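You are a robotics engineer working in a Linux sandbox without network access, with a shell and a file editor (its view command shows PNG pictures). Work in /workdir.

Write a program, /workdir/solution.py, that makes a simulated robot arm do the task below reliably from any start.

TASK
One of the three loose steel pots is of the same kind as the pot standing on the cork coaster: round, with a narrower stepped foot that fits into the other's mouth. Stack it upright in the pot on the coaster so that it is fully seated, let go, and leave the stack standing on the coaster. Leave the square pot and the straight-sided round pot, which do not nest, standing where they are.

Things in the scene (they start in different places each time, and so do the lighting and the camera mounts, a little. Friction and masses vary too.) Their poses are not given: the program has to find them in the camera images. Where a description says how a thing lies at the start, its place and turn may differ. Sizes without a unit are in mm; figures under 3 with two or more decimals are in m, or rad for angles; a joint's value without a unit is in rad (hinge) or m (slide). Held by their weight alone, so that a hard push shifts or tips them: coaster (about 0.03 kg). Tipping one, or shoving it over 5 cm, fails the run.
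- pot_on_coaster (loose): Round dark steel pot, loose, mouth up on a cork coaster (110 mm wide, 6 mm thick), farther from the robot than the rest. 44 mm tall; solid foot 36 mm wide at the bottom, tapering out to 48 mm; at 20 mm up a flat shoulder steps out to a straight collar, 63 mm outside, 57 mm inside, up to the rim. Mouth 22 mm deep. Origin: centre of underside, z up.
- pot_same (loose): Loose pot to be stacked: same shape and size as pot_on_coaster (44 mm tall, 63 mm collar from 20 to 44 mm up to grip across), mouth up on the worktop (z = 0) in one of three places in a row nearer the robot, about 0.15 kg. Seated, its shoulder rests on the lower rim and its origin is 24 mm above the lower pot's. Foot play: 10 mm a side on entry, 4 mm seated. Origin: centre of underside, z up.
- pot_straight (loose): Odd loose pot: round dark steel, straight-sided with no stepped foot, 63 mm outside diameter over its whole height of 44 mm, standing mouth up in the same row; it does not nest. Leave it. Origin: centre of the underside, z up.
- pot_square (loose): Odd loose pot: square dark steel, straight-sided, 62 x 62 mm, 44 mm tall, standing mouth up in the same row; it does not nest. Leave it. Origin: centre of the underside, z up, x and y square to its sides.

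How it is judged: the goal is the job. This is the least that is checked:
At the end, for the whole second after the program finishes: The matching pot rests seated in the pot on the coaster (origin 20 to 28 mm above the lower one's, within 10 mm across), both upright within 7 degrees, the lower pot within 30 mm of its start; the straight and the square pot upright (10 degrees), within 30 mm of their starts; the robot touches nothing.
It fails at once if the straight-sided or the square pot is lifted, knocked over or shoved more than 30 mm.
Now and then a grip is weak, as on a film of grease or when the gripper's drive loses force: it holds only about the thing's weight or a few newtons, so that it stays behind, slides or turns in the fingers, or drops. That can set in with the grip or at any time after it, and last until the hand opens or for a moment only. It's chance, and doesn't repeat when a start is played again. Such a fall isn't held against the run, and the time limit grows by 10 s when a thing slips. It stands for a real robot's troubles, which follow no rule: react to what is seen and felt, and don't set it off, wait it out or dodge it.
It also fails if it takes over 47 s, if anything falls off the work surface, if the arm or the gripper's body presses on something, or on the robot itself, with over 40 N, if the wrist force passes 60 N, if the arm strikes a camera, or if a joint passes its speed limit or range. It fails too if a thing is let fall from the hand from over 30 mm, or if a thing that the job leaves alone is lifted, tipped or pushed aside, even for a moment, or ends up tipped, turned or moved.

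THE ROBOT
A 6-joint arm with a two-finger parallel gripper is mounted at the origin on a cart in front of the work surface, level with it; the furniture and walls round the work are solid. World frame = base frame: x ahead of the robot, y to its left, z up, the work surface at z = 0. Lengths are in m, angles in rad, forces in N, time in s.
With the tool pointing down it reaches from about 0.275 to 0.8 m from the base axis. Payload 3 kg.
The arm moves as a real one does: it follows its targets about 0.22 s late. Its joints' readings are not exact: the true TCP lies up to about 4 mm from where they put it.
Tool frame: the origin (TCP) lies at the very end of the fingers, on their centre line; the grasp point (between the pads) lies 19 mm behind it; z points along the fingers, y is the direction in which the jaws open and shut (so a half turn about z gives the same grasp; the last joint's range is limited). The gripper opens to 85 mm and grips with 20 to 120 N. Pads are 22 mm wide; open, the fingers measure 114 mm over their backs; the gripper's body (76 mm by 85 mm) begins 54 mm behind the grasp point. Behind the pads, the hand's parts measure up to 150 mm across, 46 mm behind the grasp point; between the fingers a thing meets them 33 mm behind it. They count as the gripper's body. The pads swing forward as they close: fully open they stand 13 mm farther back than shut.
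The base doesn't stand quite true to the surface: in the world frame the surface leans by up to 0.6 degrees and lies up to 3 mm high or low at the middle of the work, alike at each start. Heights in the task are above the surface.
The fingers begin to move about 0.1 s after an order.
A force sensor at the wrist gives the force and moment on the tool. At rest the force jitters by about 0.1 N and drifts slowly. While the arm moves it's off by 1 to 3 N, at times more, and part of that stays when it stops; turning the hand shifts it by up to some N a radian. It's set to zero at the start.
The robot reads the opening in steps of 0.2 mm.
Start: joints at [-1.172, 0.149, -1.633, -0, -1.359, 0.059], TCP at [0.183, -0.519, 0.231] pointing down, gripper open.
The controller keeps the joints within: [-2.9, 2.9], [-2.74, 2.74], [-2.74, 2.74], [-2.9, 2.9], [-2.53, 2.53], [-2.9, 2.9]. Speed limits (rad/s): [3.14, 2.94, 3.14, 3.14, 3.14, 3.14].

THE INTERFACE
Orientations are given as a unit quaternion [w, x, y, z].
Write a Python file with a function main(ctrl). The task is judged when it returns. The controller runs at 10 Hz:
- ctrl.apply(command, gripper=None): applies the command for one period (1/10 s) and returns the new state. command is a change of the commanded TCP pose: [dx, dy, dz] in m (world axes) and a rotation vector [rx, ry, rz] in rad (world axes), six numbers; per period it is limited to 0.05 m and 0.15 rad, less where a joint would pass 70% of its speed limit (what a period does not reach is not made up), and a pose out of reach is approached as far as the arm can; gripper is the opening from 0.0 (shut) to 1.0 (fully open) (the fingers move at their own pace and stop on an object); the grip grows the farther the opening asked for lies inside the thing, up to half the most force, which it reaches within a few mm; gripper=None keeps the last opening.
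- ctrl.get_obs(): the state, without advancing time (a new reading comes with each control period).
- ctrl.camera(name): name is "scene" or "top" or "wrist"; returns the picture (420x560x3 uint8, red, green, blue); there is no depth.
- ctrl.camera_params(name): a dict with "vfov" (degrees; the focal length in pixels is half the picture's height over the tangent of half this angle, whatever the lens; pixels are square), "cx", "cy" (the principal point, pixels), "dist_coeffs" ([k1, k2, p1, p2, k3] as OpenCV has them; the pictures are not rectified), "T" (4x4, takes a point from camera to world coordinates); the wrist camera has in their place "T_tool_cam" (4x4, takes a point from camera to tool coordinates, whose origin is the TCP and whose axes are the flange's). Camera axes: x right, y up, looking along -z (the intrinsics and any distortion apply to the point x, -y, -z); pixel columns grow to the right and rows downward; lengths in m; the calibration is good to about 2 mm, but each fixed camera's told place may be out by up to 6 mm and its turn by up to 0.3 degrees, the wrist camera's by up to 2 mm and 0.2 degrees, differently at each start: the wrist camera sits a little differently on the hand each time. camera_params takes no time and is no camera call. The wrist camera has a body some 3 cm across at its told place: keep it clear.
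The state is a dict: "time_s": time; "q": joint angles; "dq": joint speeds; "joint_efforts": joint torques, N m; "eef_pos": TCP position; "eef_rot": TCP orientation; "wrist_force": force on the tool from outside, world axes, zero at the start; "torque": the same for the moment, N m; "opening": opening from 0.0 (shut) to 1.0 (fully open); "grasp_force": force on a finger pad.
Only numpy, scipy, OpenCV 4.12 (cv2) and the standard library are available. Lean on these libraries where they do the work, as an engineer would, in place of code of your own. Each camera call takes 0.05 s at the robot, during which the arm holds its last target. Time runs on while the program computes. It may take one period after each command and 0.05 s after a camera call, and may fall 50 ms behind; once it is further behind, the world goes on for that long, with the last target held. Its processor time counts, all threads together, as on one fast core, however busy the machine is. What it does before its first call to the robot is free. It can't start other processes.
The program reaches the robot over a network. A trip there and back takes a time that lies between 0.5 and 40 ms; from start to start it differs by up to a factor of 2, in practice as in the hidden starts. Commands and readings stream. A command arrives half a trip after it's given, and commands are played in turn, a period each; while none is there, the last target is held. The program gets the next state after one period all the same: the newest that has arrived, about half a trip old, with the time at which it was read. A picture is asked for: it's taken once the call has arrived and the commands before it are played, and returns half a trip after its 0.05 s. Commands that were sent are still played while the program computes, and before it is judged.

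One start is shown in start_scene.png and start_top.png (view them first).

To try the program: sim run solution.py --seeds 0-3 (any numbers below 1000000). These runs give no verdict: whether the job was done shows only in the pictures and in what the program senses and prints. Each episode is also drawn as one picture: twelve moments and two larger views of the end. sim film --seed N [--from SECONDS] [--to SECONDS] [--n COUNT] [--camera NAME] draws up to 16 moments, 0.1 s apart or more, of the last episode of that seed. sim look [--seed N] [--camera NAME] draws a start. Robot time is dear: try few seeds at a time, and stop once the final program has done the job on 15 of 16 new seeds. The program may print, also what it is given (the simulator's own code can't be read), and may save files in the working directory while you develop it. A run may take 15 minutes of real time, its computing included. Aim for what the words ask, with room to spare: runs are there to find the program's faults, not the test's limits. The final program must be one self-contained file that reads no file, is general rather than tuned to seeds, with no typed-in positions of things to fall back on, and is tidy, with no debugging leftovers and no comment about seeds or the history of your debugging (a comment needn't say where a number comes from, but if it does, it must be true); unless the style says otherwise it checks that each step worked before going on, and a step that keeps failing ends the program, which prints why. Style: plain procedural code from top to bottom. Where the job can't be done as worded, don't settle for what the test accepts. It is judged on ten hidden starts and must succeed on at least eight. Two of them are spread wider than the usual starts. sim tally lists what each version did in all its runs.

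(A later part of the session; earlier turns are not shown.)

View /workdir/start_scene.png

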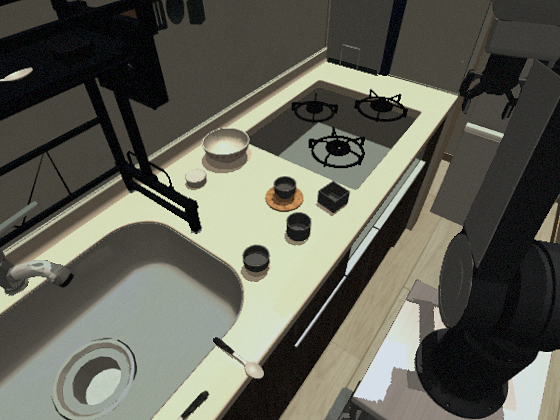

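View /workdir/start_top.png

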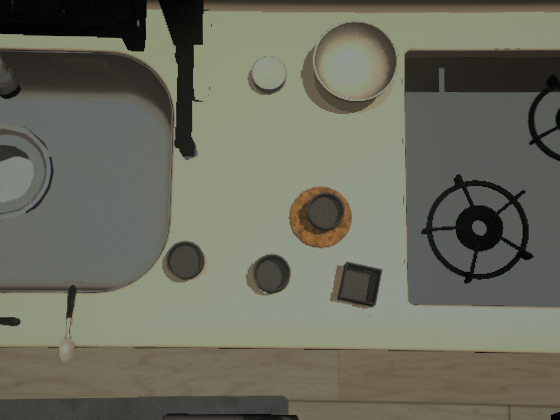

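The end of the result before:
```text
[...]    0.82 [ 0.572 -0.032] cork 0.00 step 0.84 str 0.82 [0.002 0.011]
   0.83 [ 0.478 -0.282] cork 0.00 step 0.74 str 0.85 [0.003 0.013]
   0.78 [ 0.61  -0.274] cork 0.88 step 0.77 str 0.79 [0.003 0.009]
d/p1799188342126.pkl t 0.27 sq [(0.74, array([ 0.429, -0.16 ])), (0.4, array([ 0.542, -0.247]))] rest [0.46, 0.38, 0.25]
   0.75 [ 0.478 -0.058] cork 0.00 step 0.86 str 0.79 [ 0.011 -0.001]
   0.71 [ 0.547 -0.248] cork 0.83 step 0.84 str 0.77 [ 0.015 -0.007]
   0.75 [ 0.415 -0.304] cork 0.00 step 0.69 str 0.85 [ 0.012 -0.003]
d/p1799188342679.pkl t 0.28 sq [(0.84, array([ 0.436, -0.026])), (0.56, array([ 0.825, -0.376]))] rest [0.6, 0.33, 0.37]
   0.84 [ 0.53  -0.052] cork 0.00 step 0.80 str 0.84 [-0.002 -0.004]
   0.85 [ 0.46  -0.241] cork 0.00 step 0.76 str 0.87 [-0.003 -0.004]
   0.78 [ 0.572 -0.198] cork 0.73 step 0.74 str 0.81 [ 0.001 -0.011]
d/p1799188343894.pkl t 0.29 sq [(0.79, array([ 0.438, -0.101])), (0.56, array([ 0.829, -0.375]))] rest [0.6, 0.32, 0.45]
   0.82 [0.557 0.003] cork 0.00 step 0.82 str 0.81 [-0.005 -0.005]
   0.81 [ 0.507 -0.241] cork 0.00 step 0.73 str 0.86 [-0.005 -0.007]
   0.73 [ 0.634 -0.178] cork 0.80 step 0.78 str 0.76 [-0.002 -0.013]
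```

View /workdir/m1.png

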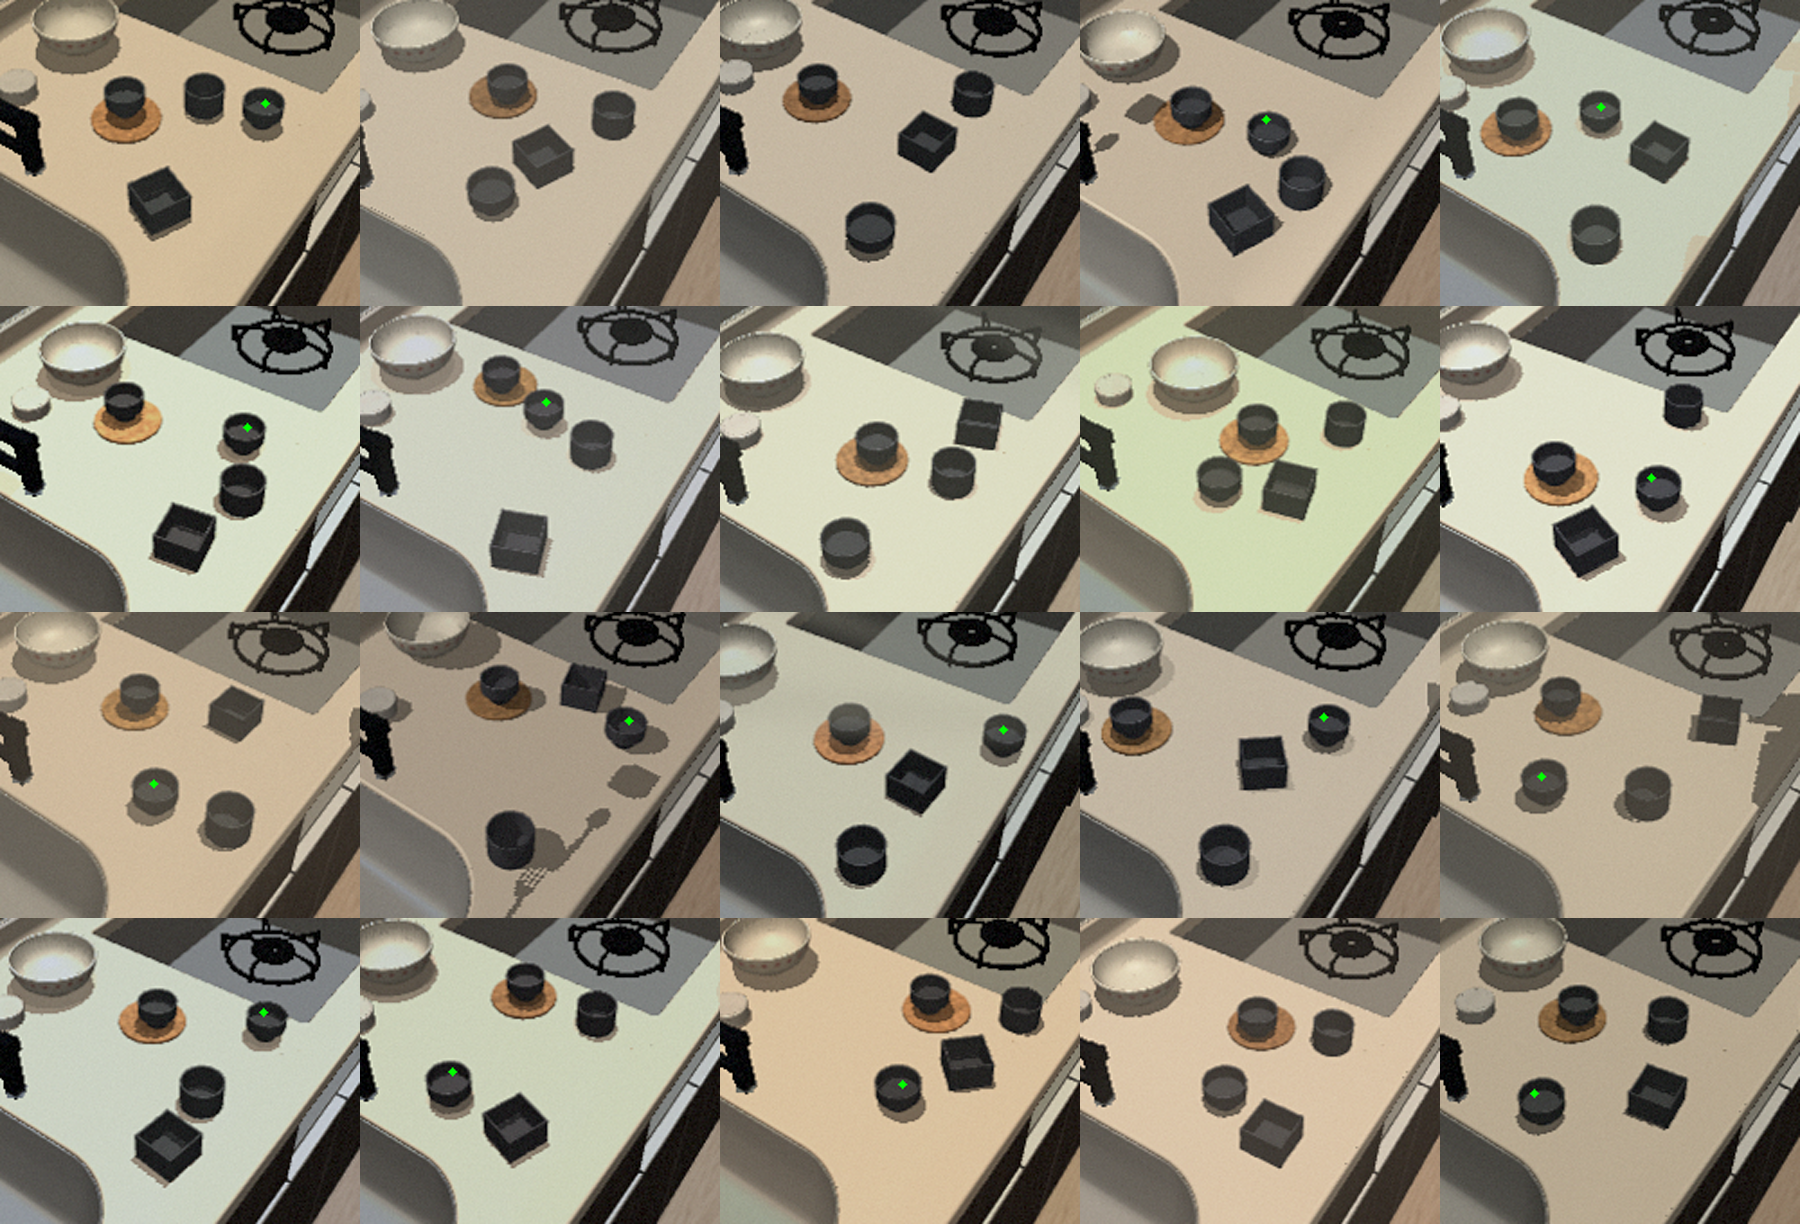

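```bash
cd /workdir; mkdir -p w; cp vis.py ex.py; cat >> ex.py <<'E'
import pickle,time
def rot(yaw): return Rotation.from_euler('z',yaw)*Rotation.from_euler('x',np.pi)
def main(ctrl):
    np.set_printoptions(precision=4,suppress=True,linewidth=200)
    rec=[]
    def look(n,tag=None):
        im=ctrl.camera(n);o=ctrl.get_obs();p=ctrl.camera_params(n);rec.append((tag,p,im,o));return make_view(p,im,o)
    o=ctrl.get_obs();cmd={'p':o['eef_pos'].copy(),'r':Rotation.from_quat(o['eef_rot'],scalar_first=True)}
    def move(p,yaw,v=.3,log=False,settle=4):
        d=np.array(p)-cmd['p'];w=(rot(yaw)*cmd['r'].inv()).as_rotvec()
        n=int(max(4,np.ceil(10*np.linalg.norm(d)/v),np.ceil(np.linalg.norm(w)/.09)))
        for s in list(np.diff((1-np.cos(np.linspace(0,np.pi,n+1)))/2))+[0]*settle:
            o=ctrl.apply(np.r_[d,w]*s)
            if log: print('  %.2f'%o['time_s'],o['eef_pos']-p,o['wrist_force'].round(1),'%.1f %.1f'%(o['opening']*85,o['grasp_force']))
        cmd.update(p=np.array(p),r=rot(yaw));print('moved %.1f'%o['time_s'],o['eef_pos']-p,o['q'],o['wrist_force'])
    top=look('top');sc=look('scene')
    R=sorted([r[1] for r in search(top,[STEPPED],3)],key=lambda p:-cork_share(top,p))
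    low=R[0]+[0,0,.006];c=sorted(R[1:],key=lambda p:fit(sc,STEPPED,p,.02)[0]-fit(sc,STRAIGHT,p,.02)[0])
    yaw=-.3
    move(low+[0,0,.11],yaw);s,l2=fit(look('wrist',('low',low)),STEPPED,low,.02);print(s,l2-low)
    for p in c:
        move(p+[.08,0,.14],yaw);v=look('wrist',('obl',p));print(fit(v,STEPPED,p,.02),fit(v,STRAIGHT,p,.02))
    move(p+[0,0,.11],yaw);s,p=fit(look('wrist',('hov',p)),STEPPED,p,.02);print(s,p)
    move(p+[0,0,.021],yaw,.12);print(fit(look('wrist',('down',p)),STEPPED,p,.01))
    for i in range(8):
        o=ctrl.apply(np.zeros(6),.6);print(o['opening']*85,o['grasp_force'],o['wrist_force'])
    look('wrist',('grip',p))
    move(p+[0,0,.09],yaw,.1,True);look('wrist',('lift',p+[0,0,.069]))
    move(l2+[0,0,.084],yaw,.15);look('wrist',('over',l2+[0,0,.063]));look('scene')
    move(l2+[0,0,.052],yaw,.06)
    f0=ctrl.get_obs()['wrist_force']
    for i in range(20):
        o=ctrl.apply([0,0,-.0008,0,0,0]);cmd['p'][2]-=.0008
        print(o['eef_pos']-l2,(o['wrist_force']-f0).round(1))
        if o['wrist_force'][2]-f0[2]>3:break
    move(o['eef_pos'],yaw,log=True,settle=0)
    look('wrist',('seat',l2+[0,0,.024]))
    for i in range(6): ctrl.apply(np.zeros(6),1)
    move(l2+[0,0,.134],yaw,.15);look('wrist',('end',l2+[0,0,.024]));look('scene')
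    pickle.dump(rec,open('w/e%d.pkl'%(time.time()*1000),'wb'))
E
sim run ex.py --seeds 0-1
python3 -c "
import pickle,glob,cv2,numpy as np
for k,f in enumerate(sorted(glob.glob('w/e*'))):
    I=[r[2][...,::-1] for r in pickle.load(open(f,'rb'))][2:]
    cv2.imwrite(f'm{k+1}.png',np.vstack([np.hstack(I[i:i+3]) for i in (0,3,6,9)]))"
```

View /workdir/m1.png

View /workdir/m2.png

```text
seed 0: ran (16.14 s)
  peaks (forces smoothed over 0.04 s; joint_speed as a share of its limit): {'wrist_N': 42.29, 'joint_speed': 0.26}
  printed:
    moved 2.3 [-0.0013 -0.0008  0.001 ] [-0.2926  0.4591 -1.4879  0.0001 -1.1939  0.0097] [-0.7862  0.1041  0.0486]
    0.7072346806526184 [-0.0065  0.0036  0.    ]
    moved 3.2 [ 0.004   0.0019 -0.0003] [-0.381   0.2645 -1.6893  0.0001 -1.1872 -0.0847] [-0.7976 -0.559   0.1099]
    (0.5600601434707642, array([ 0.4243, -0.2412,  0.    ])) (0.7883031368255615, array([ 0.4241, -0.2411,  0.    ]))
    moved 4.5 [-0.0007 -0.0033  0.0009] [ 0.014   0.2958 -1.6485  0.     -1.1938  0.3157] [-0.2881  0.1198 -0.315 ]
    (0.7993685603141785, array([ 0.4942, -0.0184,  0.    ])) (0.5922586917877197, array([ 0.4945, -0.019 ,  0.    ]))
    moved 5.3 [ 0.0024 -0.0002  0.0008] [ 0.0222  0.1425 -1.8942  0.0001 -1.1069  0.3227] [-0.6486 -0.0338 -0.5727]
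    0.7986683249473572 [ 0.494 -0.019  0.   ]
    moved 6.6 [ 0.0004 -0.0001  0.0016] [ 0.0269  0.2497 -1.9756  0.0001 -0.9146  0.3271] [-0.8045 -0.102  -0.1326]
    (0.7817037105560303, array([ 0.4946, -0.0193,  0.    ]))
    84.97611241217798 0.0 [-0.792  -0.0192  0.1665]
    75.04683840749414 0.0 [-0.8733 -0.0101  0.0524]
    61.19203747072599 9.348427823279053 [-4.594  -3.2161 14.154 ]
    60.03747072599531 63.69657536968589 [-1.9744  1.8645 42.1428]
    60.03747072599531 63.695629611611366 [-2.0034  1.5295 42.1789]
    60.03747072599531 63.69656318798661 [-2.1051  1.4337 42.1601]
    60.03747072599531 63.69683710858226 [-1.966   1.425  42.0865]
    60.03747072599531 63.69519006460905 [-2.0977  1.4972 42.2282]
      7.62 [ 0.0007 -0.0002 -0.0679] [-2.   1.5 42. ] 60.0 63.7
      7.72 [ 0.0007 -0.0002 -0.0679] [-2.1  1.4 42.2] 60.0 63.7
      7.83 [ 0.0001 -0.0002 -0.0673] [-0.3  0.2 -2.3] 59.8 64.8
      7.92 [-0.0037 -0.0003 -0.0621] [-0.8  1.  -1. ] 59.8 64.8
      8.03 [-0.0054 -0.0003 -0.0499] [-1.3  0.1 -2.9] 59.8 64.8
      8.12 [-0.0024 -0.0003 -0.033 ] [-1.5  0.  -0.5] 59.8 64.8
      8.22 [-0.0002 -0.0002 -0.0179] [-1.   0.4 -0. ] 59.8 64.8
      8.32 [ 0.0004 -0.0002 -0.0079] [-0.6 -1.3 -0.2] 59.8 64.8
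      8.43 [ 0.0003 -0.0002 -0.0029] [-0.8 -0.3 -0.7] 59.8 64.8
      8.53 [ 0.     -0.0002 -0.0012] [-0.7  0.2 -1.4] 59.8 64.8
      8.62 [-0.0002 -0.0002 -0.0005] [-0.6 -0.4 -1.5] 59.8 64.8
    moved 8.6 [-0.0002 -0.0002 -0.0005] [ 0.0273  0.1434 -1.9414 -0.0011 -1.0565  0.3271] [-0.6299 -0.4451 -1.5036]
    moved 10.6 [-0.0004  0.0001  0.0006] [-0.2878  0.4699 -1.53   -0.0011 -1.1407  0.0122] [-0.6486  0.1067 -1.0846]
    moved 11.7 [ 0.0003 -0.0002  0.0012] [-0.2885  0.5081 -1.5461  0.0005 -1.086   0.0115] [-0.5917 -0.1878 -0.8861]
    [ 0.0003 -0.0001  0.053 ] [-0.1  0.1 -0. ]
    [ 0.0003 -0.0001  0.0526] [ 0.2 -0.1 -0.1]
    [ 0.0002 -0.0001  0.0519] [ 0.  -0.2 -0.5]
    [ 0.0001 -0.0001  0.0511] [ 0.2 -0.1 -0.2]
    [ 0.0001 -0.0001  0.0503] [-0.1  0.2 -0.1]
    [ 0.0001 -0.0001  0.0495] [-0.2  0.4 -0.2]
    [ 0.0001 -0.0001  0.0487] [-0.3  0.4 -0.3]
    [ 0.0001 -0.0001  0.0479] [-0.1  0.4 -0.2]
    [ 0.0002 -0.0001  0.0475] [-1.2  0.6  9.8]
      12.72 [ 0.0001 -0.     -0.    ] [-3.1  0.8 13.2] 59.8 66.3
      12.82 [ 0.0002 -0.     -0.0001] [-3.5  0.9 15.2] 59.8 66.5
      12.93 [ 0.0002 -0.     -0.0001] [-3.5  0.9 15.2] 59.8 66.5
      13.03 [ 0.0002 -0.0001 -0.0001] [-3.5  0.8 15.2] 59.8 66.5
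    moved 13.0 [ 0.0002 -0.0001 -0.0001] [-0.2885  0.5152 -1.5491  0.0004 -1.0755  0.0115] [-3.5027  0.7872 15.1519]
    moved 14.7 [-0.0003  0.     -0.0013] [-0.2885  0.4231 -1.4901  0.0005 -1.2286  0.0115] [-0.6074 -0.0713 -0.3123]
seed 1: ran (16.07 s)
  peaks (forces smoothed over 0.04 s; joint_speed as a share of its limit): {'wrist_N': 49.85, 'joint_speed': 0.26}
  printed:
    moved 2.6 [-0.0008 -0.0008  0.0009] [-0.1436  0.4965 -1.4368  0.0001 -1.2063  0.1584] [0.354  0.6241 0.3393]
    0.7292574644088745 [ 0.0014 -0.0029 -0.    ]
    moved 3.5 [ 0.0002  0.0019 -0.0015] [-0.2671  0.4982 -1.3889  0.0001 -1.2557  0.0324] [ 0.51   0.606 -0.06 ]
    (0.5914968252182007, array([ 0.5506, -0.2114,  0.    ])) (0.8021414875984192, array([ 0.5501, -0.2113,  0.    ]))
    moved 4.3 [ 0.0027 -0.0001  0.0016] [-0.345   0.3048 -1.6359  0.     -1.2003 -0.045 ] [0.2392 0.5167 0.253 ]
    (0.8107937574386597, array([ 0.4576, -0.2314, -0.    ])) (0.553728461265564, array([ 0.4576, -0.2314, -0.    ]))
    moved 5.2 [ 0.0021 -0.0005  0.0015] [-0.3992  0.1558 -1.8778  0.0001 -1.1065 -0.0992] [0.3555 0.8386 0.0739]
    0.7756370306015015 [ 0.4584 -0.2312 -0.    ]
    moved 6.5 [ 0.0003 -0.0003  0.0015] [-0.4045  0.2931 -1.9215  0.0001 -0.9254 -0.1046] [ 0.314   0.4993 -0.0977]
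    (0.7435125708580017, array([ 0.4589, -0.2311, -0.    ]))
    84.97611241217798 0.0 [0.2897 0.5042 0.1044]
    73.89227166276346 0.0 [0.3215 0.4513 0.2325]
    61.42295081967213 57.87315018475056 [-2.2242  3.1268 37.7954]
    61.42295081967213 58.051395043730736 [-3.4164  5.3471 49.4089]
    61.42295081967213 58.05186605080962 [-3.4581  5.3492 49.4623]
    61.42295081967213 58.05226720869541 [-3.3914  5.2707 49.4896]
    61.42295081967213 58.052389305084944 [-3.3781  5.3362 49.391 ]
    61.42295081967213 58.05232984945178 [-3.4177  5.4569 49.4542]
      7.50 [ 0.0005 -0.0004 -0.0678] [-3.5  5.4 49.6] 61.4 58.1
      7.60 [ 0.0005 -0.0005 -0.0678] [-3.4  5.3 49.2] 61.4 58.1
      7.70 [-0.0002 -0.0002 -0.067 ] [ 0.4  0.2 -2.5] 61.0 65.3
      7.80 [-0.0035  0.0013 -0.0616] [-0.4  0.1 -1.3] 61.0 65.3
      7.90 [-0.005   0.0019 -0.049 ] [-0.6  0.7 -1.9] 61.0 65.3
      8.00 [-0.0021  0.0007 -0.0319] [-0.4  1.  -0.8] 61.0 65.3
      8.10 [-0.0002 -0.0002 -0.017 ] [-0.4  0.7 -0.6] 61.0 65.3
      8.20 [ 0.0003 -0.0004 -0.0074] [ 0.4  1.5 -1.7] 61.0 65.3
      8.30 [ 0.0002 -0.0003 -0.0027] [-0.2  0.8 -0.9] 61.0 65.3
      8.40 [-0.0001 -0.0002 -0.0011] [ 0.4  0.4 -1.5] 61.0 65.3
      8.50 [-0.0002 -0.0001 -0.0005] [ 0.4  0.5 -1.7] 61.0 65.3
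    moved 8.5 [-0.0002 -0.0001 -0.0005] [-0.4045  0.1904 -1.8877  0.0001 -1.0633 -0.1046] [ 0.3574  0.5193 -1.7218]
    moved 10.5 [-0.0005 -0.0005  0.0006] [-0.147   0.529  -1.4477  0.0001 -1.1639  0.1532] [ 0.3377  0.428  -1.5232]
    moved 11.6 [ 0.0003 -0.0002  0.0012] [-0.1464  0.5656 -1.464   0.0001 -1.1106  0.1536] [ 0.2345  0.3965 -1.5183]
    [ 0.0003 -0.0002  0.053 ] [ 0.  -0.  -0.2]
    [ 0.0002 -0.0002  0.0526] [ 0.2  0.1 -0.1]
    [ 0.0002 -0.0002  0.0519] [0.1 0.1 0.2]
    [ 0.0001 -0.0002  0.0511] [ 0.4 -0.4 -0. ]
    [ 0.0001 -0.0002  0.0502] [ 0.4 -0.  -0.2]
    [ 0.0001 -0.0002  0.0495] [-0.1  0.2  0.2]
    [ 0.0001 -0.0002  0.0486] [0.2 0.1 0.3]
    [ 0.0001 -0.0002  0.0479] [ 0.3 -0.1  0. ]
    [ 0.0001 -0.0002  0.0471] [-0.2  0.1  0.4]
    [ 0.0002 -0.0002  0.0468] [-1.3  0.3  9.8]
      12.69 [ 0.0002 -0.     -0.0001] [-2.5  0.5 13.6] 61.0 66.5
      12.79 [ 0.0002 -0.     -0.0001] [-2.8  0.4 14.6] 61.0 66.6
      12.89 [ 0.0002 -0.     -0.0001] [-2.8  0.2 14.5] 61.0 66.6
      12.99 [ 0.0003 -0.     -0.0001] [-2.8  0.3 14.6] 61.0 66.6
    moved 13.0 [ 0.0003 -0.     -0.0001] [-0.1465  0.5732 -1.4673 -0.     -1.099   0.1537] [-2.7522  0.3324 14.5741]
    moved 14.7 [-0.0003 -0.0001 -0.0012] [-0.1464  0.4844 -1.4074  0.0001 -1.25    0.1536] [ 0.4358  0.6124 -0.0385]
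seed 0 drawn, picture: /workdir/pics/film_24_0.png
seed 1 drawn, picture: /workdir/pics/film_24_1.png
2 run
```

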